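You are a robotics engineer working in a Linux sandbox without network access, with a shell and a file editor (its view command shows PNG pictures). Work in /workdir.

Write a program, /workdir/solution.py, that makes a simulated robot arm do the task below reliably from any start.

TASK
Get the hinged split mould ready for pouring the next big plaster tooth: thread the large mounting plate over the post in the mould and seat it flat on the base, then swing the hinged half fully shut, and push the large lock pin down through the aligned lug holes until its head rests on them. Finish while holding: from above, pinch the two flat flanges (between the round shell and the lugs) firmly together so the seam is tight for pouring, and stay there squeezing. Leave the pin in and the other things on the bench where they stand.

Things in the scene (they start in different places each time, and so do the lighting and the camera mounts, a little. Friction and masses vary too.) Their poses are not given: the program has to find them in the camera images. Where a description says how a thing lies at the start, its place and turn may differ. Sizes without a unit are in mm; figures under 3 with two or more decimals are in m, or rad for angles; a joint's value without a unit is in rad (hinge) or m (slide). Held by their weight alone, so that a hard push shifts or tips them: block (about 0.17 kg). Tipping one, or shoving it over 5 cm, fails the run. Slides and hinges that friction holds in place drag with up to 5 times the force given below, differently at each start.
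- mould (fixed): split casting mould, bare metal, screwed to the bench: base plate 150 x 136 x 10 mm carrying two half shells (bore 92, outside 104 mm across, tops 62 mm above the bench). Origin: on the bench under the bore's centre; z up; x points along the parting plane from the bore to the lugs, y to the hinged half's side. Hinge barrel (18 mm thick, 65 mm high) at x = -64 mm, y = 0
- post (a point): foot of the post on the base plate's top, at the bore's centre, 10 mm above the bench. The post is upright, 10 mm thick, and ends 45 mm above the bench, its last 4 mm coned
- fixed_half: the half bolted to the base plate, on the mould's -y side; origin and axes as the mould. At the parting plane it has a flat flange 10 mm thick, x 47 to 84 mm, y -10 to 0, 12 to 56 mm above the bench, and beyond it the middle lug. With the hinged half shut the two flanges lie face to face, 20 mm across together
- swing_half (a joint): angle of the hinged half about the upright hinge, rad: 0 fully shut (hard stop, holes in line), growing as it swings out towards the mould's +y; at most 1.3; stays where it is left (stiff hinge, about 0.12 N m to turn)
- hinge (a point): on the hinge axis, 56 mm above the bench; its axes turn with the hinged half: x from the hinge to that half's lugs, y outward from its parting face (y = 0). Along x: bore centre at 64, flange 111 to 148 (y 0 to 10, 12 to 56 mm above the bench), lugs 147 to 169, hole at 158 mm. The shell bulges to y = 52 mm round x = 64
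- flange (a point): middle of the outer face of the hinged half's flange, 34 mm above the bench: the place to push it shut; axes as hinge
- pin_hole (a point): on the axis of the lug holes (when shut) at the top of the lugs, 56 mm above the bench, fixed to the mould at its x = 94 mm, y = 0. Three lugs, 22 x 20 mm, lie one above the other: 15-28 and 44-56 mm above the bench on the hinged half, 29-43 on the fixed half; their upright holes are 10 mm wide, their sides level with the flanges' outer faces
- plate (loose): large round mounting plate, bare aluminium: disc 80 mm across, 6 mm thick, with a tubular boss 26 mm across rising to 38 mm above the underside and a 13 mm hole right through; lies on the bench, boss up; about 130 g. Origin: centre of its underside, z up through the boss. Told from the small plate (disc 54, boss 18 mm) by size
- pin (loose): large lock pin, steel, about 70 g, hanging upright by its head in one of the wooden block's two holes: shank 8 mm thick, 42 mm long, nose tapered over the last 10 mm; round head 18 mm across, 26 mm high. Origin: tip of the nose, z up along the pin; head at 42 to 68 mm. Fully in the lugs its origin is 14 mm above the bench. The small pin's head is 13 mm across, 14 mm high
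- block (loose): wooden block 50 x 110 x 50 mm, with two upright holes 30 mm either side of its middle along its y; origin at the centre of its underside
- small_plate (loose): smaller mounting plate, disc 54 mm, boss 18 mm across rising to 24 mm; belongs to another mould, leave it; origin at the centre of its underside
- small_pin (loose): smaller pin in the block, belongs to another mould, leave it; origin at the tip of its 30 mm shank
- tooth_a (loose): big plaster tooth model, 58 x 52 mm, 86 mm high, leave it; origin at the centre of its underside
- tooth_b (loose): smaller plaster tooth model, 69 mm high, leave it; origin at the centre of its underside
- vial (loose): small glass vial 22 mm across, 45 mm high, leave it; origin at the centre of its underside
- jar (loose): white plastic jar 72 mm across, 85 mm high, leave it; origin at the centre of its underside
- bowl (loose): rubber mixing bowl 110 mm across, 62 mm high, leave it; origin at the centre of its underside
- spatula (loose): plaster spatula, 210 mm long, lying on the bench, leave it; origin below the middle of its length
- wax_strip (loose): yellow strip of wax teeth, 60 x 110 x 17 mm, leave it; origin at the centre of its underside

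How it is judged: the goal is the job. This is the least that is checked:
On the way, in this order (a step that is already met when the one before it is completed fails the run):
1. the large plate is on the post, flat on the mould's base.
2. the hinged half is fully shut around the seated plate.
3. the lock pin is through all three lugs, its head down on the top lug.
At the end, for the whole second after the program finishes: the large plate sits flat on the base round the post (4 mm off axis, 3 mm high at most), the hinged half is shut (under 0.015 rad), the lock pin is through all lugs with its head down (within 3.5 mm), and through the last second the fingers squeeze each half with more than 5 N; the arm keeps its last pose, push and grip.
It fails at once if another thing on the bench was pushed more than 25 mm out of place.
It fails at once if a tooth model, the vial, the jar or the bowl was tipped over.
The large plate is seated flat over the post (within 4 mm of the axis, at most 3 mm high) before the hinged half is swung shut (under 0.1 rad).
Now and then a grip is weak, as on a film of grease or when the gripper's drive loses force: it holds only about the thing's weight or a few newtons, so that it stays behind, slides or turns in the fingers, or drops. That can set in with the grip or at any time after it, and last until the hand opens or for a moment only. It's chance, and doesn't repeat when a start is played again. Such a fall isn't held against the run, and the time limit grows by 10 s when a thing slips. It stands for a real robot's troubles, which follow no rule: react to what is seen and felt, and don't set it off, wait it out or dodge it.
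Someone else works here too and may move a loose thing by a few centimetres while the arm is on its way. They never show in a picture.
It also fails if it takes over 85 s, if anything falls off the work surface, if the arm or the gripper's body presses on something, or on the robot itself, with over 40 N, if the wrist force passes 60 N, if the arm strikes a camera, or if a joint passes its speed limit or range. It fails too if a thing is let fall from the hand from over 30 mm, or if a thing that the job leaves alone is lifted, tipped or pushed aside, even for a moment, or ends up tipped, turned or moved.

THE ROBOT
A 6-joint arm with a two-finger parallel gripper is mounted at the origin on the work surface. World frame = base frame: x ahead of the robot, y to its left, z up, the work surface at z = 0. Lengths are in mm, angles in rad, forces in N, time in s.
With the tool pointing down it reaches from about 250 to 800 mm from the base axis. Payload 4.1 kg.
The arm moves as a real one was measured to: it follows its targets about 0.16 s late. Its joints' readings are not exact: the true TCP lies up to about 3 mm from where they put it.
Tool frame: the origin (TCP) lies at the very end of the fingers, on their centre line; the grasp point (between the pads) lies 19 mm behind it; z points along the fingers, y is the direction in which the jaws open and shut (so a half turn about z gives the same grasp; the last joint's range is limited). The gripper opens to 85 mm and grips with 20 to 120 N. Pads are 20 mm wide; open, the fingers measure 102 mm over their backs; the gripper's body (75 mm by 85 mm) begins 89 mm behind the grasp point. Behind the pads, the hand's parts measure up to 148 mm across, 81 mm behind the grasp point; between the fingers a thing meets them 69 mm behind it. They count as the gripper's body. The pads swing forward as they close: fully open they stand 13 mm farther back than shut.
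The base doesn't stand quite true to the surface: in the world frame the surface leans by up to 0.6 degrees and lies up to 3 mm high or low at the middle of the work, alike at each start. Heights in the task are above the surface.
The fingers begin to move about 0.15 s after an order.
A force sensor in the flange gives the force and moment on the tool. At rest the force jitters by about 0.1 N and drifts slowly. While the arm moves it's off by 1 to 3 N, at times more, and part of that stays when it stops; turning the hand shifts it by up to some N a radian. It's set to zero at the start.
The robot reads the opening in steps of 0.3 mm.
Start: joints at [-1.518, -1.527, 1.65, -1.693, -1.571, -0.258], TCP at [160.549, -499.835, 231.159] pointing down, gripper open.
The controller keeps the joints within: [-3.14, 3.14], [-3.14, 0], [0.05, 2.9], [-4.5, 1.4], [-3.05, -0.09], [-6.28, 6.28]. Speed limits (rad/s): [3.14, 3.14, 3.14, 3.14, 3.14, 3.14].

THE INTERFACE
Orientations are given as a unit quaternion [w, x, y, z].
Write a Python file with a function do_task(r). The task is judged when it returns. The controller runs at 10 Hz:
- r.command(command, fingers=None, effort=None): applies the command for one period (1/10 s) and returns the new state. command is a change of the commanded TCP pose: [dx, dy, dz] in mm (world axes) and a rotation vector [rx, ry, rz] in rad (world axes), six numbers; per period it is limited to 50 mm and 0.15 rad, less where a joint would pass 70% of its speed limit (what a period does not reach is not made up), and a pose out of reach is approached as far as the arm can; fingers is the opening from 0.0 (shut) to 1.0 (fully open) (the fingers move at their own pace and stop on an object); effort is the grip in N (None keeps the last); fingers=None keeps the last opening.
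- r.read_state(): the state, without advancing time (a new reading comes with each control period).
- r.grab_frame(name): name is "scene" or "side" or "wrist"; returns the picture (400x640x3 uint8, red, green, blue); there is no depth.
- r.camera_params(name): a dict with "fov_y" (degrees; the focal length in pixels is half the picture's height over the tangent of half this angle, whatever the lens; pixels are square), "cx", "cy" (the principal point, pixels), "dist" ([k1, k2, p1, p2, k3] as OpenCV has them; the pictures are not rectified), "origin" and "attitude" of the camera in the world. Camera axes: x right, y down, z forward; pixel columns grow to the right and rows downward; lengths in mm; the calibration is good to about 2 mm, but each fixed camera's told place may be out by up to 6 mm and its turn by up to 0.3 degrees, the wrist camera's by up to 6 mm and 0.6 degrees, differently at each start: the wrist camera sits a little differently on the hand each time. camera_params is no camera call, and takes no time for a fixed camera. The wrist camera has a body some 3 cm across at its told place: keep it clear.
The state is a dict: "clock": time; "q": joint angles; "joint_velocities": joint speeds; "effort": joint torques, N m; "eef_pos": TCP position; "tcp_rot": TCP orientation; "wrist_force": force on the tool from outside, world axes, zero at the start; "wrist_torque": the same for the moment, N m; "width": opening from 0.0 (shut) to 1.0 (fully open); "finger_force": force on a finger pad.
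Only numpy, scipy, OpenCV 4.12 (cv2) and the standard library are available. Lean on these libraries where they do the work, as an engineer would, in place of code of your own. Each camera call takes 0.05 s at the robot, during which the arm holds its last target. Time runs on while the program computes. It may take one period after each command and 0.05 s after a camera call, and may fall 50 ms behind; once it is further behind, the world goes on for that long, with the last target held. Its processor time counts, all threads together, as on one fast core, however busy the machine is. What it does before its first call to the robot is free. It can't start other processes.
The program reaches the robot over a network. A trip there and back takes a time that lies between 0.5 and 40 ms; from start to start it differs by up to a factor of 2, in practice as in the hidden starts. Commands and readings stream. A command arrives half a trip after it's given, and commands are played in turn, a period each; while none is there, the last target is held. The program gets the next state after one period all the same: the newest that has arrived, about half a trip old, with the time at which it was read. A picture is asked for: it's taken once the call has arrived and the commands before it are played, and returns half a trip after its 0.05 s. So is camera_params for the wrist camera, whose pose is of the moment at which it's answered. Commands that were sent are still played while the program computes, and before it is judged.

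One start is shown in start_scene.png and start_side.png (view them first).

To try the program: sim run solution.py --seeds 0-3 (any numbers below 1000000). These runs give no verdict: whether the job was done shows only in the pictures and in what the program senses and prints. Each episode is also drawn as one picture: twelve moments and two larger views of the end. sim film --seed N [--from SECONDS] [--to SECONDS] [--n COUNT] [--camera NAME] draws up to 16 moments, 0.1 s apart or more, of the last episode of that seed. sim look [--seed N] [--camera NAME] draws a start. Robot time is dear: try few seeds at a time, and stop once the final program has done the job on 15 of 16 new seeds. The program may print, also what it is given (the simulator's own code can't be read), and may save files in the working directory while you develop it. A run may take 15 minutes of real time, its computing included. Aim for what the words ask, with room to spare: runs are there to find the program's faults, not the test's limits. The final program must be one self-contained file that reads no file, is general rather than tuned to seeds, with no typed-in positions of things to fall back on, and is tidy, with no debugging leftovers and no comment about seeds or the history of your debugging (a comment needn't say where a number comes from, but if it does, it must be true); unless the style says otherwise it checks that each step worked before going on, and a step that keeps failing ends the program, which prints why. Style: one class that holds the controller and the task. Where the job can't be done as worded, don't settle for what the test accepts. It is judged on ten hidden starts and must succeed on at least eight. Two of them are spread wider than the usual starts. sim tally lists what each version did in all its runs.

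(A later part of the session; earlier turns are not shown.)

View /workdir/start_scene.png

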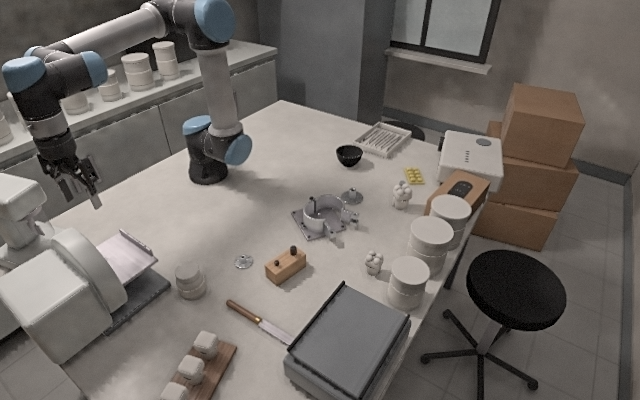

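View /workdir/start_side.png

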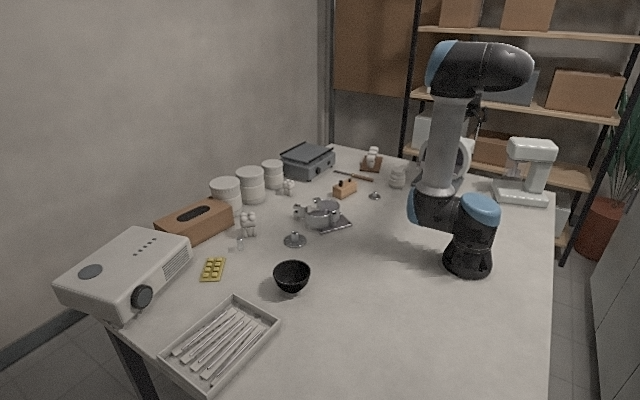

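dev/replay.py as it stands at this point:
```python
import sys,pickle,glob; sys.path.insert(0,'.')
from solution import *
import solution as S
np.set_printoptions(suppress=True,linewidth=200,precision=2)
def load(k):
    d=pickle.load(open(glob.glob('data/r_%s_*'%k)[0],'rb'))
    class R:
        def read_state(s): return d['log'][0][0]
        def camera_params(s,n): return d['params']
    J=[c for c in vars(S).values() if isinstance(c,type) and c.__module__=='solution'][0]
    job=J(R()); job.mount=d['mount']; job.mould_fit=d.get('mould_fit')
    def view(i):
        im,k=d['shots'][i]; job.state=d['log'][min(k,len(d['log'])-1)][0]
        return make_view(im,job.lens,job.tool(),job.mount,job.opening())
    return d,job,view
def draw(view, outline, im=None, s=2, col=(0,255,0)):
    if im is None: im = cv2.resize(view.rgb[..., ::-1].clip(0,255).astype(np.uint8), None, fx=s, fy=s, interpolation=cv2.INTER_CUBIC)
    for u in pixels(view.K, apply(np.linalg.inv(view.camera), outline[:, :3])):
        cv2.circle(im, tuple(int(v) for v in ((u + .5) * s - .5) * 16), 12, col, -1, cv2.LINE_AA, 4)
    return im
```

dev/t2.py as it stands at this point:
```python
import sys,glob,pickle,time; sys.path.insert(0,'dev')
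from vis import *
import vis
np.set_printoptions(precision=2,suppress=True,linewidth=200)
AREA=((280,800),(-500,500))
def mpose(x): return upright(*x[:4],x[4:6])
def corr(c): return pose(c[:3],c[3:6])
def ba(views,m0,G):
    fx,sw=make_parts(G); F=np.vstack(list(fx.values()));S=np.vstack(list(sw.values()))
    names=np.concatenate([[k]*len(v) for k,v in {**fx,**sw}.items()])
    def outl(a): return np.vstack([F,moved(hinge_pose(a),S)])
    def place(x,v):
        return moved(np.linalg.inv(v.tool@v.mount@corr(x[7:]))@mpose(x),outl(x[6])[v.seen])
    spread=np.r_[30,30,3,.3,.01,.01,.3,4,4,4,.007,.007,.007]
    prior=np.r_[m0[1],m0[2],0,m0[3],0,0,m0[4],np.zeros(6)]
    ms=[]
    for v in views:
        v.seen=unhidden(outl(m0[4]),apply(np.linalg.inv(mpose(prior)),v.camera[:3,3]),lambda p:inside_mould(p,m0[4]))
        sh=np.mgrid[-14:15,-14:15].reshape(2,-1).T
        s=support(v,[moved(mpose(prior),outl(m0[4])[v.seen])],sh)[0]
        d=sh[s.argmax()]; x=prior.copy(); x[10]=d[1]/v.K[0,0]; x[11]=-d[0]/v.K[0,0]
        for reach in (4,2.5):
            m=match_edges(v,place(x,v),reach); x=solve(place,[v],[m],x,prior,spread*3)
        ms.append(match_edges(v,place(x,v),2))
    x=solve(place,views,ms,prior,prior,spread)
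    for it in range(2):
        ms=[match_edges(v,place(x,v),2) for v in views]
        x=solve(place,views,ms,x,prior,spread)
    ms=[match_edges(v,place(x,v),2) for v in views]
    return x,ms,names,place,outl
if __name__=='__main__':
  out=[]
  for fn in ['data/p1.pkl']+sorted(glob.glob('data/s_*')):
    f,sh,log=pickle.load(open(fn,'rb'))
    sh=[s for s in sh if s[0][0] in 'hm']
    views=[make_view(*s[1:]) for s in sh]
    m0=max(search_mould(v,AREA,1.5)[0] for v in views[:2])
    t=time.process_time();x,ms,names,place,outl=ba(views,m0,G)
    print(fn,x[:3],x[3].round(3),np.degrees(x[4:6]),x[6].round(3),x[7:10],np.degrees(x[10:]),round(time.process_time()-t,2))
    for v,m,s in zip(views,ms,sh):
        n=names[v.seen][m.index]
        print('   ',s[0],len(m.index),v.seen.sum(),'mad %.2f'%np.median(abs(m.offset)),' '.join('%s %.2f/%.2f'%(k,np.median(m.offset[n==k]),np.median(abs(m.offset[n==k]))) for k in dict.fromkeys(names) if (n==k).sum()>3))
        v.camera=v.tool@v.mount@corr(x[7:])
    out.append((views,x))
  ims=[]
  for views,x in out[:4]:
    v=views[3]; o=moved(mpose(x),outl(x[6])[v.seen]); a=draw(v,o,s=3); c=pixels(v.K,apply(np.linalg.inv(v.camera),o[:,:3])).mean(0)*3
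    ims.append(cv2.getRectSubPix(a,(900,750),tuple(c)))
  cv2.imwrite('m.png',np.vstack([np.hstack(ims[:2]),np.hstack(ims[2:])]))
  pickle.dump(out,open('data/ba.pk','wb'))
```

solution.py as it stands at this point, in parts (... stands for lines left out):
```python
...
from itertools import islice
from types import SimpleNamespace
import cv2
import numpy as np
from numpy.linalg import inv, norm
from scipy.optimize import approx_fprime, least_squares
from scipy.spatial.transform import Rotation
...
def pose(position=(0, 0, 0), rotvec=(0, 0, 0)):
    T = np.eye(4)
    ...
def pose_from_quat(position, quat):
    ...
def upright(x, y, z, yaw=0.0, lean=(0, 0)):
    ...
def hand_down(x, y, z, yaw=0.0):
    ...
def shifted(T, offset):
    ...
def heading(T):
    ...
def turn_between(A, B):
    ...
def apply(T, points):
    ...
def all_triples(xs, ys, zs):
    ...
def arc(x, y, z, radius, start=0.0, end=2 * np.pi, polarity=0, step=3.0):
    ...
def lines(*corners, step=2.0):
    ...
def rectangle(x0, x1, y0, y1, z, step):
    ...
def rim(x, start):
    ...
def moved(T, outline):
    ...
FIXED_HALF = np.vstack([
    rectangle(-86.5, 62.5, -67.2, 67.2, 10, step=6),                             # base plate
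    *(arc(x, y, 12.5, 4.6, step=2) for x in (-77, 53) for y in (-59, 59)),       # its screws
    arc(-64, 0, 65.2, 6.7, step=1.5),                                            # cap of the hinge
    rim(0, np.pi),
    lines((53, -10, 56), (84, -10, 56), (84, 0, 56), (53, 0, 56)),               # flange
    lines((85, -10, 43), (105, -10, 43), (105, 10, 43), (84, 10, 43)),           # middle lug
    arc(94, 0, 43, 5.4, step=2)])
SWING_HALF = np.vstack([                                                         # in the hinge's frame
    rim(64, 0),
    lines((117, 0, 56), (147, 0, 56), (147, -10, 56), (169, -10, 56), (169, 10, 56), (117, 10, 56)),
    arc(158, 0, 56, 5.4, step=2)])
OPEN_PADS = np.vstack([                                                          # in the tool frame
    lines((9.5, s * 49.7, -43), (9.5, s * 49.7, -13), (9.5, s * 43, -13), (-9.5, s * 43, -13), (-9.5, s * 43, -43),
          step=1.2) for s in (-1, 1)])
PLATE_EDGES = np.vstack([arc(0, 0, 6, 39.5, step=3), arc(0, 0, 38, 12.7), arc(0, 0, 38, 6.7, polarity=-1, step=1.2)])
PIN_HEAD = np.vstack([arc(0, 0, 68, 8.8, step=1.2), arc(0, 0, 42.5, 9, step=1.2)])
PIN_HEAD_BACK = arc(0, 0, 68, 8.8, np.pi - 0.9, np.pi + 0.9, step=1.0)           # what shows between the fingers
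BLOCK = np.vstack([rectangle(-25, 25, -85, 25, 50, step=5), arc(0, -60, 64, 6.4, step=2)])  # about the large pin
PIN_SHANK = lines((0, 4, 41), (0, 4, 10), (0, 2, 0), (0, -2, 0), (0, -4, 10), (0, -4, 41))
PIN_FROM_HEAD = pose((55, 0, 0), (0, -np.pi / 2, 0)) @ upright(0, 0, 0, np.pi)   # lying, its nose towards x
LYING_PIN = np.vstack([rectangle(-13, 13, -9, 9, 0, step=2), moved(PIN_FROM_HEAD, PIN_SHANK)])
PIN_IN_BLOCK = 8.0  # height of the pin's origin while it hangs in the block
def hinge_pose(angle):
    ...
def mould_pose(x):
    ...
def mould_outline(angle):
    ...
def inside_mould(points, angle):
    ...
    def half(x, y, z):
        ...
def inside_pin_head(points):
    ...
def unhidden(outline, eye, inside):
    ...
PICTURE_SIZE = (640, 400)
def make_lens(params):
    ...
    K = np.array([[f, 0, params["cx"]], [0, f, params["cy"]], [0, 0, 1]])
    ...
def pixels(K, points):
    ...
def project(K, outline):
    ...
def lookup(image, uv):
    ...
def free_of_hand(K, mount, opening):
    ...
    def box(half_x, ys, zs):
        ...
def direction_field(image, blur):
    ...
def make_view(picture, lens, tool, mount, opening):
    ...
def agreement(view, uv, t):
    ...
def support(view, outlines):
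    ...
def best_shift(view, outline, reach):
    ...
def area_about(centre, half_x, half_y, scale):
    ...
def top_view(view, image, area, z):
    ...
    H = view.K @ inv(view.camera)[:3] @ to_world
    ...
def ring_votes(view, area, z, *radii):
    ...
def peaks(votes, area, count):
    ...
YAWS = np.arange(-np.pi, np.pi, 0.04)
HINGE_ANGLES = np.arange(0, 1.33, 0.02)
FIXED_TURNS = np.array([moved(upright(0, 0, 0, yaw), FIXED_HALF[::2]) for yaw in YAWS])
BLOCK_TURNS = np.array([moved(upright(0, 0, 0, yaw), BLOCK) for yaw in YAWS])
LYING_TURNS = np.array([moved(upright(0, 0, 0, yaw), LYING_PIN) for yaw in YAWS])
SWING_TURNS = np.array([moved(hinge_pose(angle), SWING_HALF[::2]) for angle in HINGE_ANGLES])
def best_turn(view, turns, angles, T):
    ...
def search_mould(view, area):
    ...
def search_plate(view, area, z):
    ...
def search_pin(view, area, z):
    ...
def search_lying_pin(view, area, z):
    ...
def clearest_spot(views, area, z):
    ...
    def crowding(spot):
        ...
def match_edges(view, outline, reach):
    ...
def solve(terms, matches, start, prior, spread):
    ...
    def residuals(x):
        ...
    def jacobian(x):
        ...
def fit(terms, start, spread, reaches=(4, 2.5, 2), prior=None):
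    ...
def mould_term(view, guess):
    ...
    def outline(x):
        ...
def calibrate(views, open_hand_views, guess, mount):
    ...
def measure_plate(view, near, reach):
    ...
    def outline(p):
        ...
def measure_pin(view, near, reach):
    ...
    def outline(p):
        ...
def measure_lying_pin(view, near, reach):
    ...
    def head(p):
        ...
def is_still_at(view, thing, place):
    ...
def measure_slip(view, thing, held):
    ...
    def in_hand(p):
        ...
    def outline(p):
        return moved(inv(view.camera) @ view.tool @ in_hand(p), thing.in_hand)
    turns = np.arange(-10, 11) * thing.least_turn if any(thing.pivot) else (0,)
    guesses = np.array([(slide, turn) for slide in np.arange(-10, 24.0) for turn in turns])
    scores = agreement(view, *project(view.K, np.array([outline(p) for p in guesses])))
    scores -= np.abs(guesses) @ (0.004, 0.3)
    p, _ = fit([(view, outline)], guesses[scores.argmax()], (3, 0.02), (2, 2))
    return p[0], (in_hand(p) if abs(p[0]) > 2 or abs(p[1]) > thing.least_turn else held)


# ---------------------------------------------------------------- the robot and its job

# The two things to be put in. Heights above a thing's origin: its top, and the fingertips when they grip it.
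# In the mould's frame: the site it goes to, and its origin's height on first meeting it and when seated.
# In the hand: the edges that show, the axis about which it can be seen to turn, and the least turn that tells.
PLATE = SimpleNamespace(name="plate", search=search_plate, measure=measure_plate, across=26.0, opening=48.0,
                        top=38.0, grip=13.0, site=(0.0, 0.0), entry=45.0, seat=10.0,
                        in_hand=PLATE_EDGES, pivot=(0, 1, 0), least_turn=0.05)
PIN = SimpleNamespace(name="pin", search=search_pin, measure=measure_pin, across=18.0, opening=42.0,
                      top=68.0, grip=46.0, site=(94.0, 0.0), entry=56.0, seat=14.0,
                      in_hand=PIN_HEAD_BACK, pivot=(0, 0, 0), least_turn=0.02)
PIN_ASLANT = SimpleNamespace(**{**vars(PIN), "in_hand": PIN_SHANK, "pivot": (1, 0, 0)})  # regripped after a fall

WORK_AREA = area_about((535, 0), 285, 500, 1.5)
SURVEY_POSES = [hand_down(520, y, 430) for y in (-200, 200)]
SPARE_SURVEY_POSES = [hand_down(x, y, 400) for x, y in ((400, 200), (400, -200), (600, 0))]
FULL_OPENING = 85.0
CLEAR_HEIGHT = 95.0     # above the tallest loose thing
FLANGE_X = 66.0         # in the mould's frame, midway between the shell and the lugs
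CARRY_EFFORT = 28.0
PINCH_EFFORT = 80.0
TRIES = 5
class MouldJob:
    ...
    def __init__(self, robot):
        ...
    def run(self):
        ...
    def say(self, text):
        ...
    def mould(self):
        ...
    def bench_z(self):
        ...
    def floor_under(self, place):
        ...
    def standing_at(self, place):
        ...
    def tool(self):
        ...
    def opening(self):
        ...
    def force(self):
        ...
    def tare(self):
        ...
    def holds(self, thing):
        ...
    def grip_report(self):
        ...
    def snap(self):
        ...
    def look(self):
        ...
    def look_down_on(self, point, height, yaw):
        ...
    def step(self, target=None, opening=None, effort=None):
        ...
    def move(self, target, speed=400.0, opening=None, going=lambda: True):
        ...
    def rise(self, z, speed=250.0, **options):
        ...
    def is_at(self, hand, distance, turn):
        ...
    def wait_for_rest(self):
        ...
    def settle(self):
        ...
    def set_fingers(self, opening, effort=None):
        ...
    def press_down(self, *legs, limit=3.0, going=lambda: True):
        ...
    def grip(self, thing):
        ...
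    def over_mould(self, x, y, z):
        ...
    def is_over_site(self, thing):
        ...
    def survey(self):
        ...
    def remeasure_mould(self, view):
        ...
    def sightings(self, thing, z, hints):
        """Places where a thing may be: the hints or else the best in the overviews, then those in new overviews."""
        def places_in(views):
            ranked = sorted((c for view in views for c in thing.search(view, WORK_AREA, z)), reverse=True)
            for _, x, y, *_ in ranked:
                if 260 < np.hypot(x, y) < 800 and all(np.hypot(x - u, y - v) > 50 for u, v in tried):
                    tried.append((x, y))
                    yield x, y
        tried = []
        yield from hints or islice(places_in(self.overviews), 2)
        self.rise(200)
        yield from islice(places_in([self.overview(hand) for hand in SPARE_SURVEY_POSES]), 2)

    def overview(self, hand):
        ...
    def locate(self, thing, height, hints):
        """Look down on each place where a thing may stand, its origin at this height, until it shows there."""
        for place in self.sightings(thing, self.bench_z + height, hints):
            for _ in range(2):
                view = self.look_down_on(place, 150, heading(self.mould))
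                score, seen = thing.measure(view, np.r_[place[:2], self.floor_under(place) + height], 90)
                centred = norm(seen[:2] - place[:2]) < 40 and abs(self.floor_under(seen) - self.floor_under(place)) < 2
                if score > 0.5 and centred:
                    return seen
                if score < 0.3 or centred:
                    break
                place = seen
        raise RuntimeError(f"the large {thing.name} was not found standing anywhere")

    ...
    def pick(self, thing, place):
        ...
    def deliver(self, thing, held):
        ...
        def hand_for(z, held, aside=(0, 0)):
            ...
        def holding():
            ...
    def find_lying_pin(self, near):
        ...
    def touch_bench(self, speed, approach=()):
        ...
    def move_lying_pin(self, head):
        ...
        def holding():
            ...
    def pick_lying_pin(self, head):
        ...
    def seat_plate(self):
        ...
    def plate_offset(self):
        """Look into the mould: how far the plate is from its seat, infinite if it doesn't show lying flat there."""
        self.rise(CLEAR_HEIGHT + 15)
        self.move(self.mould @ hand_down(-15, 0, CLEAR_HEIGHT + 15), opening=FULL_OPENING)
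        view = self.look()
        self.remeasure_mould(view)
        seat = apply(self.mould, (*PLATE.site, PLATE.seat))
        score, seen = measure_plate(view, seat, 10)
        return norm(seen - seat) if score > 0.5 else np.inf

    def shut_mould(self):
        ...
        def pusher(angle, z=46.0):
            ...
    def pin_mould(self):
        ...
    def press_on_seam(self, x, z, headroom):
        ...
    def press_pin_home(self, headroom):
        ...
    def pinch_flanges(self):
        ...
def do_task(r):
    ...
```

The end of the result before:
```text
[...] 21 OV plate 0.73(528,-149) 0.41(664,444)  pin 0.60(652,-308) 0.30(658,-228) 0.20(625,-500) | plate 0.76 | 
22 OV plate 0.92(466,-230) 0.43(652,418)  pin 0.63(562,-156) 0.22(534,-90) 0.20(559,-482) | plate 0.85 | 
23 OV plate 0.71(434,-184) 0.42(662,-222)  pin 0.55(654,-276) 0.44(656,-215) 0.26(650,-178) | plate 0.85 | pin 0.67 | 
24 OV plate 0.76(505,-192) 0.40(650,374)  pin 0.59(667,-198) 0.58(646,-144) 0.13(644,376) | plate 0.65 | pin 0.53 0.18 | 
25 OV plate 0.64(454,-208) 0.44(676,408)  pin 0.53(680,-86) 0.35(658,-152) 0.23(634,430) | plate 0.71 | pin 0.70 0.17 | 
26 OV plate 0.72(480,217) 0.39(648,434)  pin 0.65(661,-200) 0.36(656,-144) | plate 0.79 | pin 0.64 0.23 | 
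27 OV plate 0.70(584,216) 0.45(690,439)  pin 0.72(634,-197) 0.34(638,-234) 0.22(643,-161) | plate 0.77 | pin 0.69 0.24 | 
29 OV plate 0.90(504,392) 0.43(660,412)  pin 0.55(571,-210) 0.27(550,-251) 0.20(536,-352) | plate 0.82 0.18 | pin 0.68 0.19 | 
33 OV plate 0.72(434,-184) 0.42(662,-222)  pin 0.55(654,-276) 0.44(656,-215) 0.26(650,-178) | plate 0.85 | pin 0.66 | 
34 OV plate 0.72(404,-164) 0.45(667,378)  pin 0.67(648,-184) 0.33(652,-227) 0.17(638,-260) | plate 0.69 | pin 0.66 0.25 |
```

```bash
cd /workdir && python3 - <<'EOF'
s=open('solution.py').read()
def rep(a,b,n=1):
    global s
    assert s.count(a)==n,(a,s.count(a))
    s=s.replace(a,b)
rep("area_about((535, 0), 285, 500, 1.5)","area_about((535, 0), 285, 540, 1.5)")
rep('''        def places_in(views):
            ranked''','''        def places_in(views):
            tried = []
            ranked''')
rep('''                    yield x, y
        tried = []
''','''                    yield x, y
''')
rep('''PLATE = SimpleNamespace(name="plate", search=search_plate, measure=measure_plate, across=26.0, opening=48.0,
                        top=38.0, grip=13.0, site=(0.0, 0.0), entry=45.0, seat=10.0,
''','''PLATE = SimpleNamespace(name="plate", search=search_plate, measure=measure_plate, least_score=0.5,
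                        across=26.0, opening=48.0, top=38.0, grip=13.0, site=(0.0, 0.0), entry=45.0, seat=10.0,
''')
rep('''PIN = SimpleNamespace(name="pin", search=search_pin, measure=measure_pin, across=18.0, opening=42.0,
                      top=68.0, grip=46.0, site=(94.0, 0.0), entry=56.0, seat=14.0,
''','''PIN = SimpleNamespace(name="pin", search=search_pin, measure=measure_pin, least_score=0.42,
                      across=18.0, opening=42.0, top=68.0, grip=46.0, site=(94.0, 0.0), entry=56.0, seat=14.0,
''')
rep("if score > 0.5 and centred:","if score > thing.least_score and centred:")
rep("if score > 0.5 else np.inf","if score > PLATE.least_score else np.inf")
open('solution.py','w').write(s)
EOF
cat > dev/margins2.py <<'EOF'
import sys; sys.path.insert(0,'dev')
from replay import *
for k in sys.argv[1:]:
    d,job,view=load(k); L=d['log']; M=inv(job.mould); out=[]
    for i,(im,n) in enumerate(d['shots']):
        st=L[min(n,len(L)-1)][0]; p=apply(M,st['eef_pos'])
        if st['finger_force']>5 or i<4: continue
        if abs(p[2]-110)<2 and np.hypot(p[0]+15,p[1])<3:
            v=view(i); seat=apply(job.mould,(0,0,10)); sc,seen=measure_plate(v,seat,10)
            out.append('seated %.2f q%.2f'%(sc,fit([mould_term(v,np.r_[job.mould_fit[:6],best_turn(v,SWING_TURNS,HINGE_ANGLES,job.mould)[1]])],np.r_[job.mould_fit[:6],best_turn(v,SWING_TURNS,HINGE_ANGLES,job.mould)[1]],(1,1,.5,.005,.001,.001,.05))[1]))
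        elif abs(p[2]-105)<2 and np.hypot(p[0]-35,p[1])<3:
            v=view(i); out.append('shut q%.2f'%fit([mould_term(v,job.mould_fit)],job.mould_fit,(1,1,.5,.005,.001,.001,.05))[1])
        elif p[2]<95 and 0.45<st['width']<0.6:
            th=PLATE if st['width']>0.53 else PIN; v=view(i); pl=np.r_[st['eef_pos'][:2],job.floor_under(st['eef_pos'])+(8 if th is PIN else 0)]
            found=th.search(v,area_about(pl,75,75,.9),pl[2]); h=[c[0] for c in found if np.hypot(c[1]-pl[0],c[2]-pl[1])<3]; o=[c[0] for c in found if np.hypot(c[1]-pl[0],c[2]-pl[1])>=3]
            out.append('%s %.2f/%.2f'%(th.name,max(h,default=0),max(o,default=0)))
    print(k,' | '.join(out))
EOF
python3 dev/margins2.py 37 35 36 5 6 7 8 9 10 11 15 16 24 25 26 27 29 33 34
```

```text
37 plate 0.64/0.21 | plate 0.59/0.23 | seated 0.86 q0.59 | shut q0.52
35 plate 0.52/0.24 | plate 0.52/0.25 | seated 0.82 q0.57
36 plate 0.52/0.12 | plate 0.53/0.25 | seated 0.86 q0.55
5 plate 0.49/0.20 | plate 0.46/0.24 | seated 0.83 q0.62 | shut q0.61 | pin 0.51/0.18 | pin 0.46/0.15
6 plate 0.60/0.22 | plate 0.56/0.23 | seated 0.85 q0.56 | shut q0.53 | pin 0.55/0.18 | pin 0.50/0.20
7 plate 0.55/0.13 | plate 0.48/0.14 | seated 0.87 q0.57 | shut q0.59 | pin 0.56/0.24 | pin 0.54/0.23
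8 plate 0.50/0.22 | plate 0.49/0.35 | seated 0.83 q0.61 | shut q0.59 | pin 0.66/0.12 | pin 0.56/0.15
9 plate 0.70/0.19 | plate 0.63/0.23 | seated 0.85 q0.64 | shut q0.66 | pin 0.52/0.20 | pin 0.54/0.25
10 plate 0.56/0.18 | plate 0.56/0.16 | seated 0.86 q0.62 | shut q0.61 | pin 0.47/0.20 | pin 0.37/0.13
11 plate 0.66/0.19 | plate 0.60/0.18 | seated 0.86 q0.54 | shut q0.57 | pin 0.54/0.26 | pin 0.53/0.32
15 plate 0.51/0.16 | plate 0.46/0.15 | seated 0.82 q0.62 | shut q0.61 | pin 0.61/0.31 | pin 0.56/0.24
16 plate 0.47/0.20 | plate 0.41/0.28 | seated 0.82 q0.66 | shut q0.58 | pin 0.54/0.22 | pin 0.46/0.17
24 plate 0.51/0.18 | plate 0.46/0.14 | seated 0.73 q0.51 | shut q0.52 | pin 0.50/0.25 | pin 0.39/0.20
25 plate 0.56/0.19 | plate 0.53/0.22 | seated 0.84 q0.57 | shut q0.54 | pin 0.47/0.20 | pin 0.38/0.19
26 plate 0.59/0.21 | plate 0.55/0.24 | seated 0.84 q0.60 | shut q0.59 | pin 0.49/0.32 | pin 0.43/0.22
27 plate 0.53/0.23 | plate 0.50/0.29 | seated 0.83 q0.61 | shut q0.57 | pin 0.00/0.54 | pin 0.44/0.21
29 plate 0.61/0.18 | plate 0.52/0.28 | seated 0.86 q0.61 | shut q0.68 | pin 0.59/0.28 | pin 0.52/0.32
33 plate 0.59/0.23 | plate 0.58/0.27 | seated 0.88 q0.59 | shut q0.58 | pin 0.63/0.20 | pin 0.62/0.28
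34 plate 0.57/0.16 | plate 0.50/0.22 | seated 0.86 q0.57 | shut q0.56 | pin 0.57/0.20 | pin 0.50/0.14
```

```bash
cd /workdir && sim run solution.py --seeds 108,112,113,114,115
```

```text
seed 108: ran (50.25 s, 0.72 s of it while the program computed)
  peaks (forces smoothed over 0.04 s; joint_speed as a share of its limit): {'wrist_N': 13.79, 'joint_speed': 0.39}; upsets: ['plate was moved 27 mm at 9.4 s']
  printed:
      8.5 s  found the mould at 538, -26, open by 0.64 rad
     23.3 s  the plate is seated, 0.8 mm off centre
     28.6 s  the mould is shut, the hinge at -0.006 rad
     46.1 s  the pin is home, the gap under its head felt as -0.1 mm
     48.9 s  pinching the flanges with 81 N across 20.3 mm
seed 112: ran (50.31 s, 0.67 s of it while the program computed)
  peaks (forces smoothed over 0.04 s; joint_speed as a share of its limit): {'wrist_N': 25.15, 'joint_speed': 0.39}
  printed:
      8.4 s  found the mould at 482, -22, open by 0.55 rad
     24.1 s  the plate is seated, 0.6 mm off centre
     29.2 s  the mould is shut, the hinge at -0.003 rad
     46.2 s  the pin is home, the gap under its head felt as 0.0 mm
     49.0 s  pinching the flanges with 79 N across 20.3 mm
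seed 113: ran (59.61 s, 0.69 s of it while the program computed)
  peaks (forces smoothed over 0.04 s; joint_speed as a share of its limit): {'wrist_N': 21.16, 'joint_speed': 0.48}
  printed:
      8.4 s  found the mould at 483, 62, open by 0.77 rad
     25.0 s  the plate is seated, 0.8 mm off centre
     30.7 s  the mould is shut, the hinge at -0.002 rad
     36.6 s  the pin lagged 13 mm behind the lift, gripped with 5 N across 17.5 mm
     55.4 s  the pin is home, the gap under its head felt as -0.2 mm
     58.3 s  pinching the flanges with 80 N across 20.0 mm
seed 114: ran (52.35 s, 0.62 s of it while the program computed)
  peaks (forces smoothed over 0.04 s; joint_speed as a share of its limit): {'wrist_N': 15.86, 'joint_speed': 0.49}
  printed:
      8.5 s  found the mould at 586, 13, open by 0.87 rad
     18.9 s  the plate has slid 3 mm in the fingers
     24.6 s  the plate is seated, 0.8 mm off centre
     30.5 s  the mould is shut, the hinge at -0.003 rad
     48.2 s  the pin is home, the gap under its head felt as 0.1 mm
     51.0 s  pinching the flanges with 81 N across 20.3 mm
seed 115: ran (50.03 s, 0.65 s of it while the program computed)
  peaks (forces smoothed over 0.04 s; joint_speed as a share of its limit): {'wrist_N': 12.33, 'joint_speed': 0.43}
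  printed:
      8.6 s  found the mould at 583, 112, open by 0.50 rad
     22.8 s  the plate is seated, 0.8 mm off centre
     27.7 s  the mould is shut, the hinge at -0.000 rad
     45.9 s  the pin is home, the gap under its head felt as -0.1 mm
     48.7 s  pinching the flanges with 81 N across 20.3 mm
seed 108 drawn, picture: /workdir/pics/film_63_108.png
seed 112 drawn, picture: /workdir/pics/film_63_112.png
seed 113 drawn, picture: /workdir/pics/film_63_113.png
seed 114 drawn, picture: /workdir/pics/film_63_114.png
seed 115 drawn, picture: /workdir/pics/film_63_115.png
5 run
```

```bash
cd /workdir && sim run solution.py --seeds 116-119
```

View /workdir/pics/film_63_113.png

```text
seed 116: ran (51.63 s, 0.68 s of it while the program computed)
  peaks (forces smoothed over 0.04 s; joint_speed as a share of its limit): {'wrist_N': 16.25, 'joint_speed': 0.43}
  printed:
      8.7 s  found the mould at 466, 131, open by 0.81 rad
     22.9 s  the plate is seated, 0.8 mm off centre
     28.5 s  the mould is shut, the hinge at -0.001 rad
     37.9 s  the pin has slid 4 mm in the fingers
     47.5 s  the pin is home, the gap under its head felt as 0.0 mm
     50.3 s  pinching the flanges with 80 N across 20.3 mm
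seed 117: ran (51.68 s, 0.77 s of it while the program computed)
  peaks (forces smoothed over 0.04 s; joint_speed as a share of its limit): {'wrist_N': 14.6, 'joint_speed': 0.39}; upsets: ['plate was moved 29 mm at 9.7 s']
  printed:
      8.4 s  found the mould at 625, 4, open by 0.81 rad
     23.8 s  the plate is seated, 0.7 mm off centre
     29.6 s  the mould is shut, the hinge at -0.000 rad
     47.6 s  the pin is home, the gap under its head felt as 0.0 mm
     50.4 s  pinching the flanges with 81 N across 20.3 mm
seed 118: ran (51.28 s, 0.65 s of it while the program computed)
  peaks (forces smoothed over 0.04 s; joint_speed as a share of its limit): {'wrist_N': 13.05, 'joint_speed': 0.39}; upsets: ['plate was moved 15 mm at 9.0 s']
  printed:
      8.1 s  found the mould at 607, 105, open by 0.82 rad
     23.1 s  the plate is seated, 1.0 mm off centre
     29.0 s  the mould is shut, the hinge at -0.003 rad
     47.2 s  the pin is home, the gap under its head felt as -0.2 mm
     50.0 s  pinching the flanges with 81 N across 20.3 mm
seed 119: ran (53.08 s, 0.63 s of it while the program computed)
  peaks (forces smoothed over 0.04 s; joint_speed as a share of its limit): {'wrist_N': 17.91, 'joint_speed': 0.4}; upsets: ['plate was moved 27 mm at 9.9 s']
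  printed:
      8.3 s  found the mould at 483, 4, open by 0.95 rad
     24.5 s  the plate is seated, 1.5 mm off centre
     30.8 s  the mould is shut, the hinge at -0.002 rad
     49.0 s  the pin is home, the gap under its head felt as -0.3 mm
     51.8 s  pinching the flanges with 80 N across 20.3 mm
seed 116 drawn, picture: /workdir/pics/film_67_116.png
seed 117 drawn, picture: /workdir/pics/film_67_117.png
seed 118 drawn, picture: /workdir/pics/film_67_118.png
seed 119 drawn, picture: /workdir/pics/film_67_119.png
4 run
```

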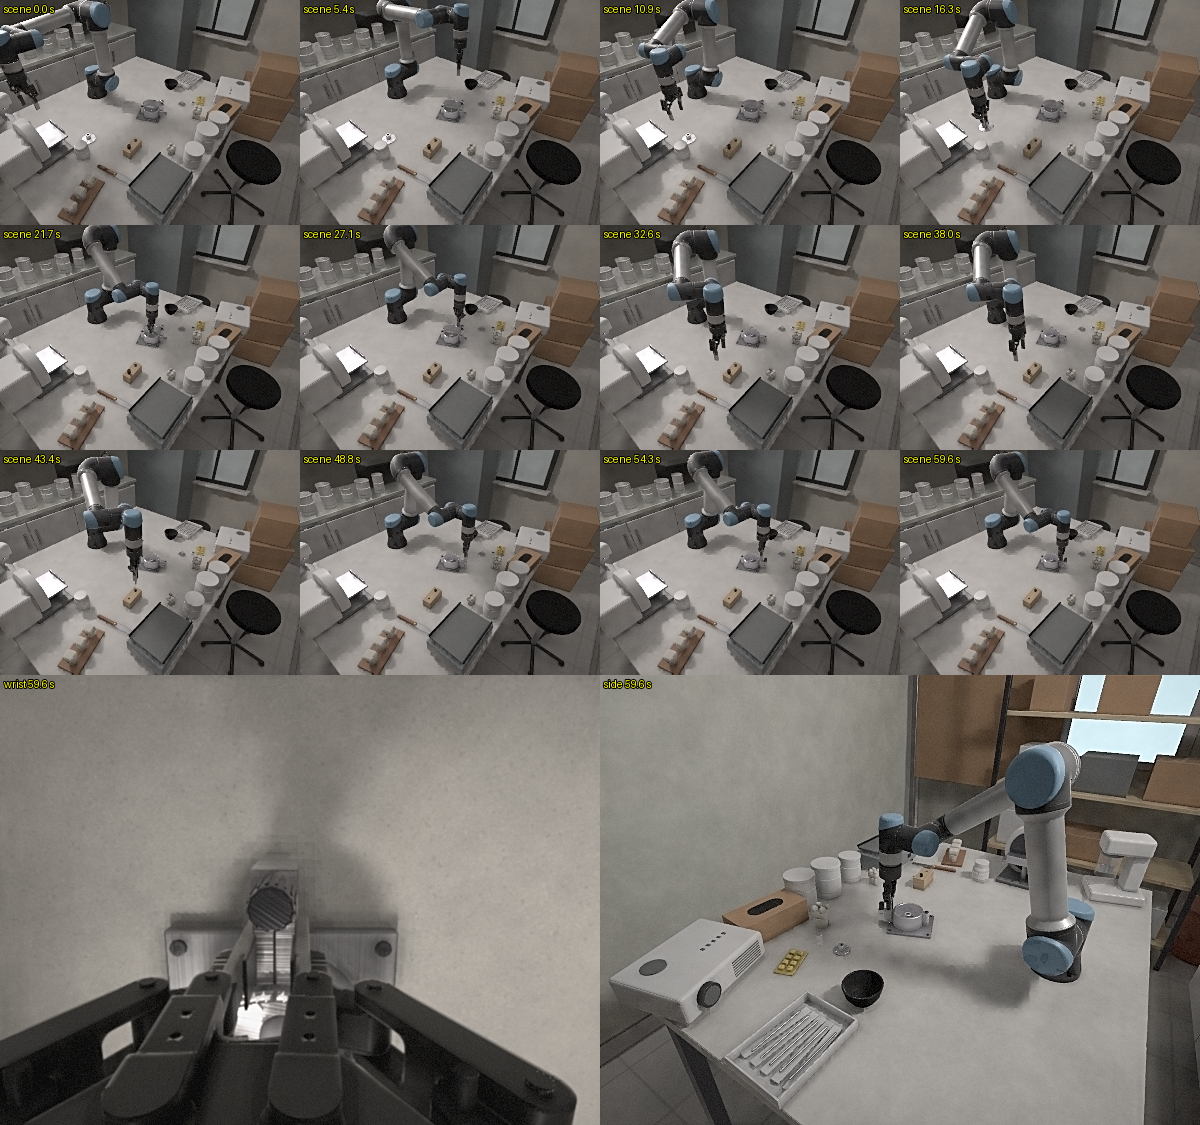

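```bash
cd /workdir && sim run solution.py --seeds 120-123
```

```text
seed 120: ran (50.48 s, 0.66 s of it while the program computed)
  peaks (forces smoothed over 0.04 s; joint_speed as a share of its limit): {'wrist_N': 14.93, 'joint_speed': 0.4}
  printed:
      8.4 s  found the mould at 520, -64, open by 0.84 rad
     23.6 s  the plate is seated, 0.8 mm off centre
     29.5 s  the mould is shut, the hinge at -0.003 rad
     46.4 s  the pin is home, the gap under its head felt as -0.3 mm
     49.2 s  pinching the flanges with 80 N across 20.3 mm
seed 121: ran (52.79 s, 0.72 s of it while the program computed)
  peaks (forces smoothed over 0.04 s; joint_speed as a share of its limit): {'wrist_N': 21.95, 'joint_speed': 0.4}; upsets: ['plate was moved 15 mm at 9.7 s']
  printed:
      8.4 s  found the mould at 488, -4, open by 0.85 rad
     23.9 s  the plate is seated, 0.5 mm off centre
     30.0 s  the mould is shut, the hinge at -0.002 rad
     48.6 s  the pin is home, the gap under its head felt as 0.0 mm
     51.5 s  pinching the flanges with 80 N across 20.3 mm
seed 122: ran (51.08 s, 0.66 s of it while the program computed)
  peaks (forces smoothed over 0.04 s; joint_speed as a share of its limit): {'wrist_N': 17.91, 'joint_speed': 0.39}; upsets: ['plate was moved 25 mm at 9.6 s']
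  printed:
      8.2 s  found the mould at 592, 56, open by 1.00 rad
     17.9 s  the plate has slid 2 mm in the fingers
     23.5 s  the plate is seated, 0.5 mm off centre
     29.8 s  the mould is shut, the hinge at -0.003 rad
     47.0 s  the pin is home, the gap under its head felt as 0.1 mm
     49.8 s  pinching the flanges with 81 N across 20.3 mm
seed 123: ran (50.57 s, 0.57 s of it while the program computed)
  peaks (forces smoothed over 0.04 s; joint_speed as a share of its limit): {'wrist_N': 14.24, 'joint_speed': 0.42}; upsets: ['plate was moved 18 mm at 9.2 s']
  printed:
      8.4 s  found the mould at 526, -25, open by 0.61 rad
     24.0 s  the plate is seated, 0.5 mm off centre
     29.4 s  the mould is shut, the hinge at -0.000 rad
     46.5 s  the pin is home, the gap under its head felt as 0.1 mm
     49.3 s  pinching the flanges with 81 N across 20.3 mm
seed 120 drawn, picture: /workdir/pics/film_71_120.png
seed 121 drawn, picture: /workdir/pics/film_71_121.png
seed 122 drawn, picture: /workdir/pics/film_71_122.png
seed 123 drawn, picture: /workdir/pics/film_71_123.png
4 run
```

```bash
cd /workdir && sim run solution.py --seeds 124-127; sim tally | tail -8
```

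```text
seed 124: ran (51.98 s, 0.64 s of it while the program computed)
  peaks (forces smoothed over 0.04 s; joint_speed as a share of its limit): {'wrist_N': 16.06, 'joint_speed': 0.5}
  printed:
      8.3 s  found the mould at 604, 10, open by 0.89 rad
     23.9 s  the plate is seated, 1.3 mm off centre
     30.0 s  the mould is shut, the hinge at -0.001 rad
     47.9 s  the pin is home, the gap under its head felt as -0.3 mm
     50.7 s  pinching the flanges with 81 N across 20.3 mm
seed 125: ran (50.73 s, 0.82 s of it while the program computed)
  peaks (forces smoothed over 0.04 s; joint_speed as a share of its limit): {'wrist_N': 15.94, 'joint_speed': 0.41}; upsets: ['plate was moved 32 mm at 9.5 s']
  printed:
      8.3 s  found the mould at 558, 53, open by 0.56 rad
     23.4 s  the plate is seated, 0.5 mm off centre
     28.4 s  the mould is shut, the hinge at -0.002 rad
     37.1 s  the pin has slid 4 mm in the fingers
     46.6 s  the pin is home, the gap under its head felt as -0.1 mm
     49.4 s  pinching the flanges with 81 N across 20.3 mm
seed 126: ran (53.66 s, 0.74 s of it while the program computed)
  peaks (forces smoothed over 0.04 s; joint_speed as a share of its limit): {'wrist_N': 25.53, 'joint_speed': 0.43}; upsets: ['plate was moved 18 mm at 10.4 s']
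  printed:
      8.8 s  found the mould at 458, 140, open by 0.57 rad
     24.5 s  the plate is seated, 1.0 mm off centre
     29.4 s  the mould is shut, the hinge at 0.001 rad
     49.5 s  the pin is home, the gap under its head felt as 0.1 mm
     52.4 s  pinching the flanges with 80 N across 20.3 mm
seed 127: ran (52.89 s, 0.79 s of it while the program computed)
  peaks (forces smoothed over 0.04 s; joint_speed as a share of its limit): {'wrist_N': 17.0, 'joint_speed': 0.39}
  printed:
      8.6 s  found the mould at 541, -83, open by 0.69 rad
     25.6 s  the plate is seated, 0.6 mm off centre
     31.1 s  the mould is shut, the hinge at -0.008 rad
     48.8 s  the pin is home, the gap under its head felt as 0.0 mm
     51.6 s  pinching the flanges with 81 N across 20.3 mm
seed 124 drawn, picture: /workdir/pics/film_75_124.png
seed 125 drawn, picture: /workdir/pics/film_75_125.png
seed 126 drawn, picture: /workdir/pics/film_75_126.png
seed 127 drawn, picture: /workdir/pics/film_75_127.png
4 run
version 11, dev/rec.py: 4 runs, on seeds 21,23-25; peak wrist force 31 N, highest fall 73 mm, largest shift of a thing to be left alone 2 mm
version 12, dev/rec.py: 4 runs, on seeds 23,25-27; peak wrist force 35 N, highest fall 74 mm, largest shift of a thing to be left alone 0 mm
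version 13, solution.py: 4 runs, on seeds 100-103; peak wrist force 15 N, highest fall 0 mm, largest shift of a thing to be left alone 0 mm
version 14, solution.py: 4 runs, on seeds 104-107; peak wrist force 20 N, highest fall 0 mm, largest shift of a thing to be left alone 0 mm
version 15, dev/rec.py: 2 runs, on seeds 104,106; peak wrist force 12 N, highest fall 0 mm, largest shift of a thing to be left alone 0 mm
version 16, solution.py: 4 runs, on seeds 108-111; peak wrist force 18 N, highest fall 0 mm, largest shift of a thing to be left alone 0 mm
version 17, dev/rec.py: 1 runs, on seeds 108; peak wrist force 14 N, highest fall 0 mm, largest shift of a thing to be left alone 0 mm
version 18, solution.py as it stands: 17 runs, on seeds 108,112-127; peak wrist force 26 N, highest fall 0 mm, largest shift of a thing to be left alone 1 mm
```

```bash
cd /workdir && python3 - <<'EOF'
import cv2,glob,numpy as np,sys
ims=[]
for s in range(112,128):
    a=cv2.imread(sorted(glob.glob(f'pics/film_*_{s}.png'))[-1])
    t=np.hstack([a[820:1060,160:400],cv2.resize(a[790:990,790:990],(240,240))]); cv2.putText(t,str(s),(5,18),0,.6,(0,255,255),2); ims.append(t)
cv2.imwrite('pics/ends.png',np.vstack([np.hstack(ims[i:i+4]) for i in range(0,16,4)]))
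sys.path.insert(0,'dev')
from replay import *
for k in (29,33,34):
    d,job,view=load(k); L=d['log']
    for i,(im,n) in enumerate(d['shots']):
        st=L[min(n,len(L)-1)][0]
        if abs(st['eef_pos'][2]-130)<2 and st['width']>0.9:
            v=view(i); near=apply(v.tool,(job.mount[0,3]-15,job.mount[1,3],0)); near[2]=job.bench_z+9
            sc,h=measure_lying_pin(v,near,60); print(k,round(sc,2),h[:3,3],clearest_spot([view(0),view(1)],WORK_AREA,job.bench_z)[:3,3])
EOF
grep -nE "DEV|seed|open\(|import " solution.py; sed -n '/^class MouldJob/,$p' solution.py | sed -n '/def sightings/,/def overview/p;/def pin_mould/,$p'
```

View /workdir/pics/ends.png

```text
29 0.56 [619.85 -87.63   7.08] [379.69 125.83  -1.92]
33 0.61 [597.03 -89.94   8.73] [336.88 250.82  -0.27]
34 0.55 [703.74 -69.05   6.93] [ 289.93 -275.57   -2.07]
7:from itertools import islice
8:from types import SimpleNamespace
10:import cv2
11:import numpy as np
12:from numpy.linalg import inv, norm
13:from scipy.optimize import approx_fprime, least_squares
14:from scipy.spatial.transform import Rotation
    def sightings(self, thing, z, hints):
        """Places where a thing may be: the hints or else the best in the overviews, then those in new overviews."""
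        def places_in(views):
            tried = []
            ranked = sorted((c for view in views for c in thing.search(view, WORK_AREA, z)), reverse=True)
            for _, x, y, *_ in ranked:
                if 260 < np.hypot(x, y) < 800 and all(np.hypot(x - u, y - v) > 50 for u, v in tried):
                    tried.append((x, y))
                    yield x, y
        yield from hints or islice(places_in(self.overviews), 2)
        self.rise(200)
        yield from islice(places_in([self.overview(hand) for hand in SPARE_SURVEY_POSES]), 2)

    def overview(self, hand):
    def pin_mould(self):
        """Fetch the pin, from the block or from where it fell, and put it through the lugs, until it is home."""
        hints, lost_at = [], None
        for _ in range(TRIES):
            head = None if lost_at is None else self.find_lying_pin(lost_at)
            if head is not None:
                thing, held = PIN_ASLANT, self.pick_lying_pin(head)
            else:
                place = self.locate(PIN, PIN_IN_BLOCK, hints)
                hints, lost_at = [place], None
                thing, held = PIN, self.pick(PIN, place)
                if held is None:
                    continue
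            delivered = held is not None and self.deliver(thing, held)
            if not delivered:
                self.say("the pin fell")
            lost_at = self.tool()[:3, 3]
            if self.is_over_site(PIN) and (gap := self.press_pin_home(7 if delivered else 46)) < 2.5:
                self.say(f"the pin is home, the gap under its head felt as {gap:.1f} mm")
                return
        raise RuntimeError("the pin could not be put in")

    def press_on_seam(self, x, z, headroom):
        """Press the shut fingers on a face above the seam, expected at height z: how much higher it is, or None."""
        self.move(self.over_mould(x, 0, z + headroom), 150)
        self.set_fingers(0)
        z = apply(self.mould, (x, 0, z))[2]
        contact = self.press_down((z + 7, 14), (z - 5, 7), limit=5)
        if contact is not None and contact > z + 4:
            contact = self.press_down((z - 5, 6), limit=20)
        self.rise(self.goal[2, 3] + 6)
        return None if contact is None else contact - z

    def press_pin_home(self, headroom):
        """Press on the pin's head, then feel the flanges' top, which is level with the lugs'.
        Returns the gap under the head, infinite if the pin isn't there."""
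        head = self.press_on_seam(PIN.site[0], PIN.seat + PIN.top, headroom)
        if head is None:
            return np.inf
        self.move(shifted(self.goal, (FLANGE_X - PIN.site[0]) * self.mould[:3, 0]), 150)
        flange = self.press_on_seam(FLANGE_X, PIN.entry, 7)
        if flange is None:
            raise RuntimeError("the flanges are not where they should be")
        return head - flange

    def pinch_flanges(self):
        """Squeeze the flanges, centred by feel, and return once the grip has been steady for a second."""
        self.set_fingers(38)
        self.move(self.over_mould(FLANGE_X, 0, 24), 130)
        for _ in range(TRIES):
            self.settle()
            self.tare()
            self.set_fingers(0, PINCH_EFFORT)
            for _ in range(10):
                if self.state["finger_force"] < 0.7 * PINCH_EFFORT or abs(self.opening() - 20) > 2.5:
                    break
                force = self.force()
                self.step(shifted(self.goal, 0.02 * (force - np.clip(force, -2, 2))))
            else:
                self.say(f"pinching the flanges with {self.grip_report()}")
                return
            self.say(f"the pinch is poor: {self.grip_report()}")
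            self.set_fingers(38)
        raise RuntimeError("the flanges could not be pinched firmly")


def do_task(r):
    MouldJob(r).run()
```

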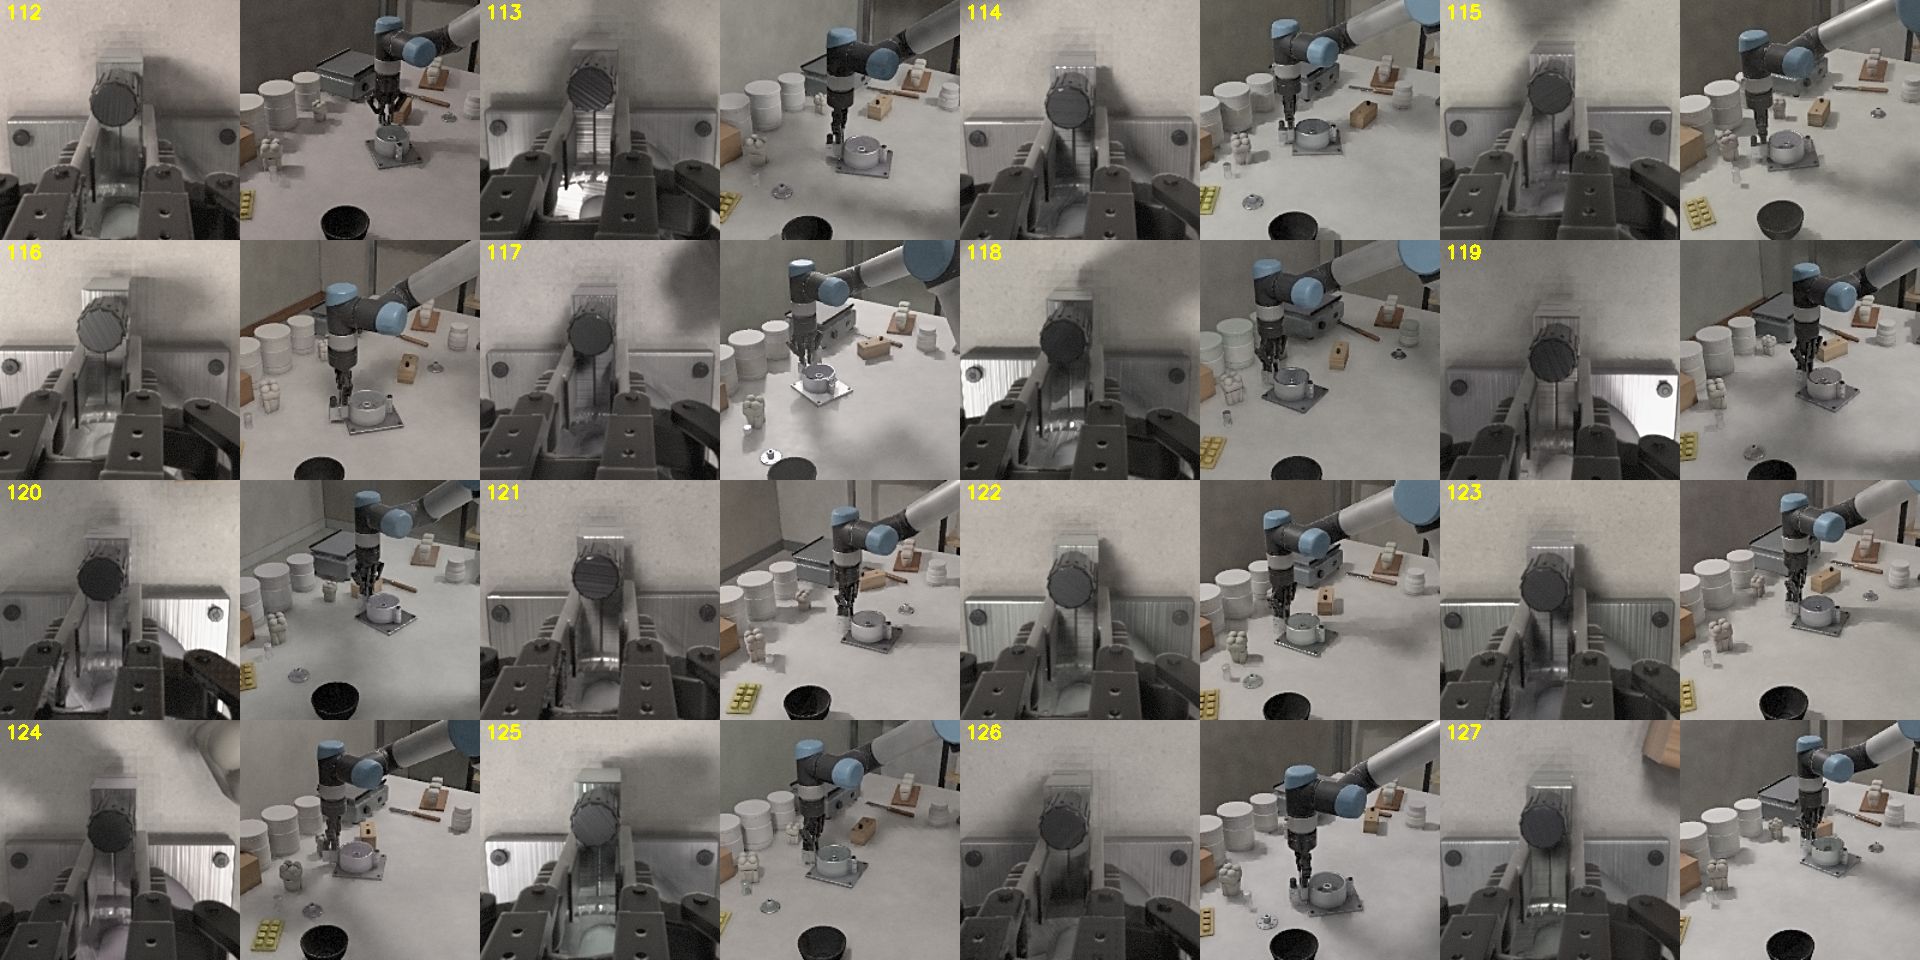

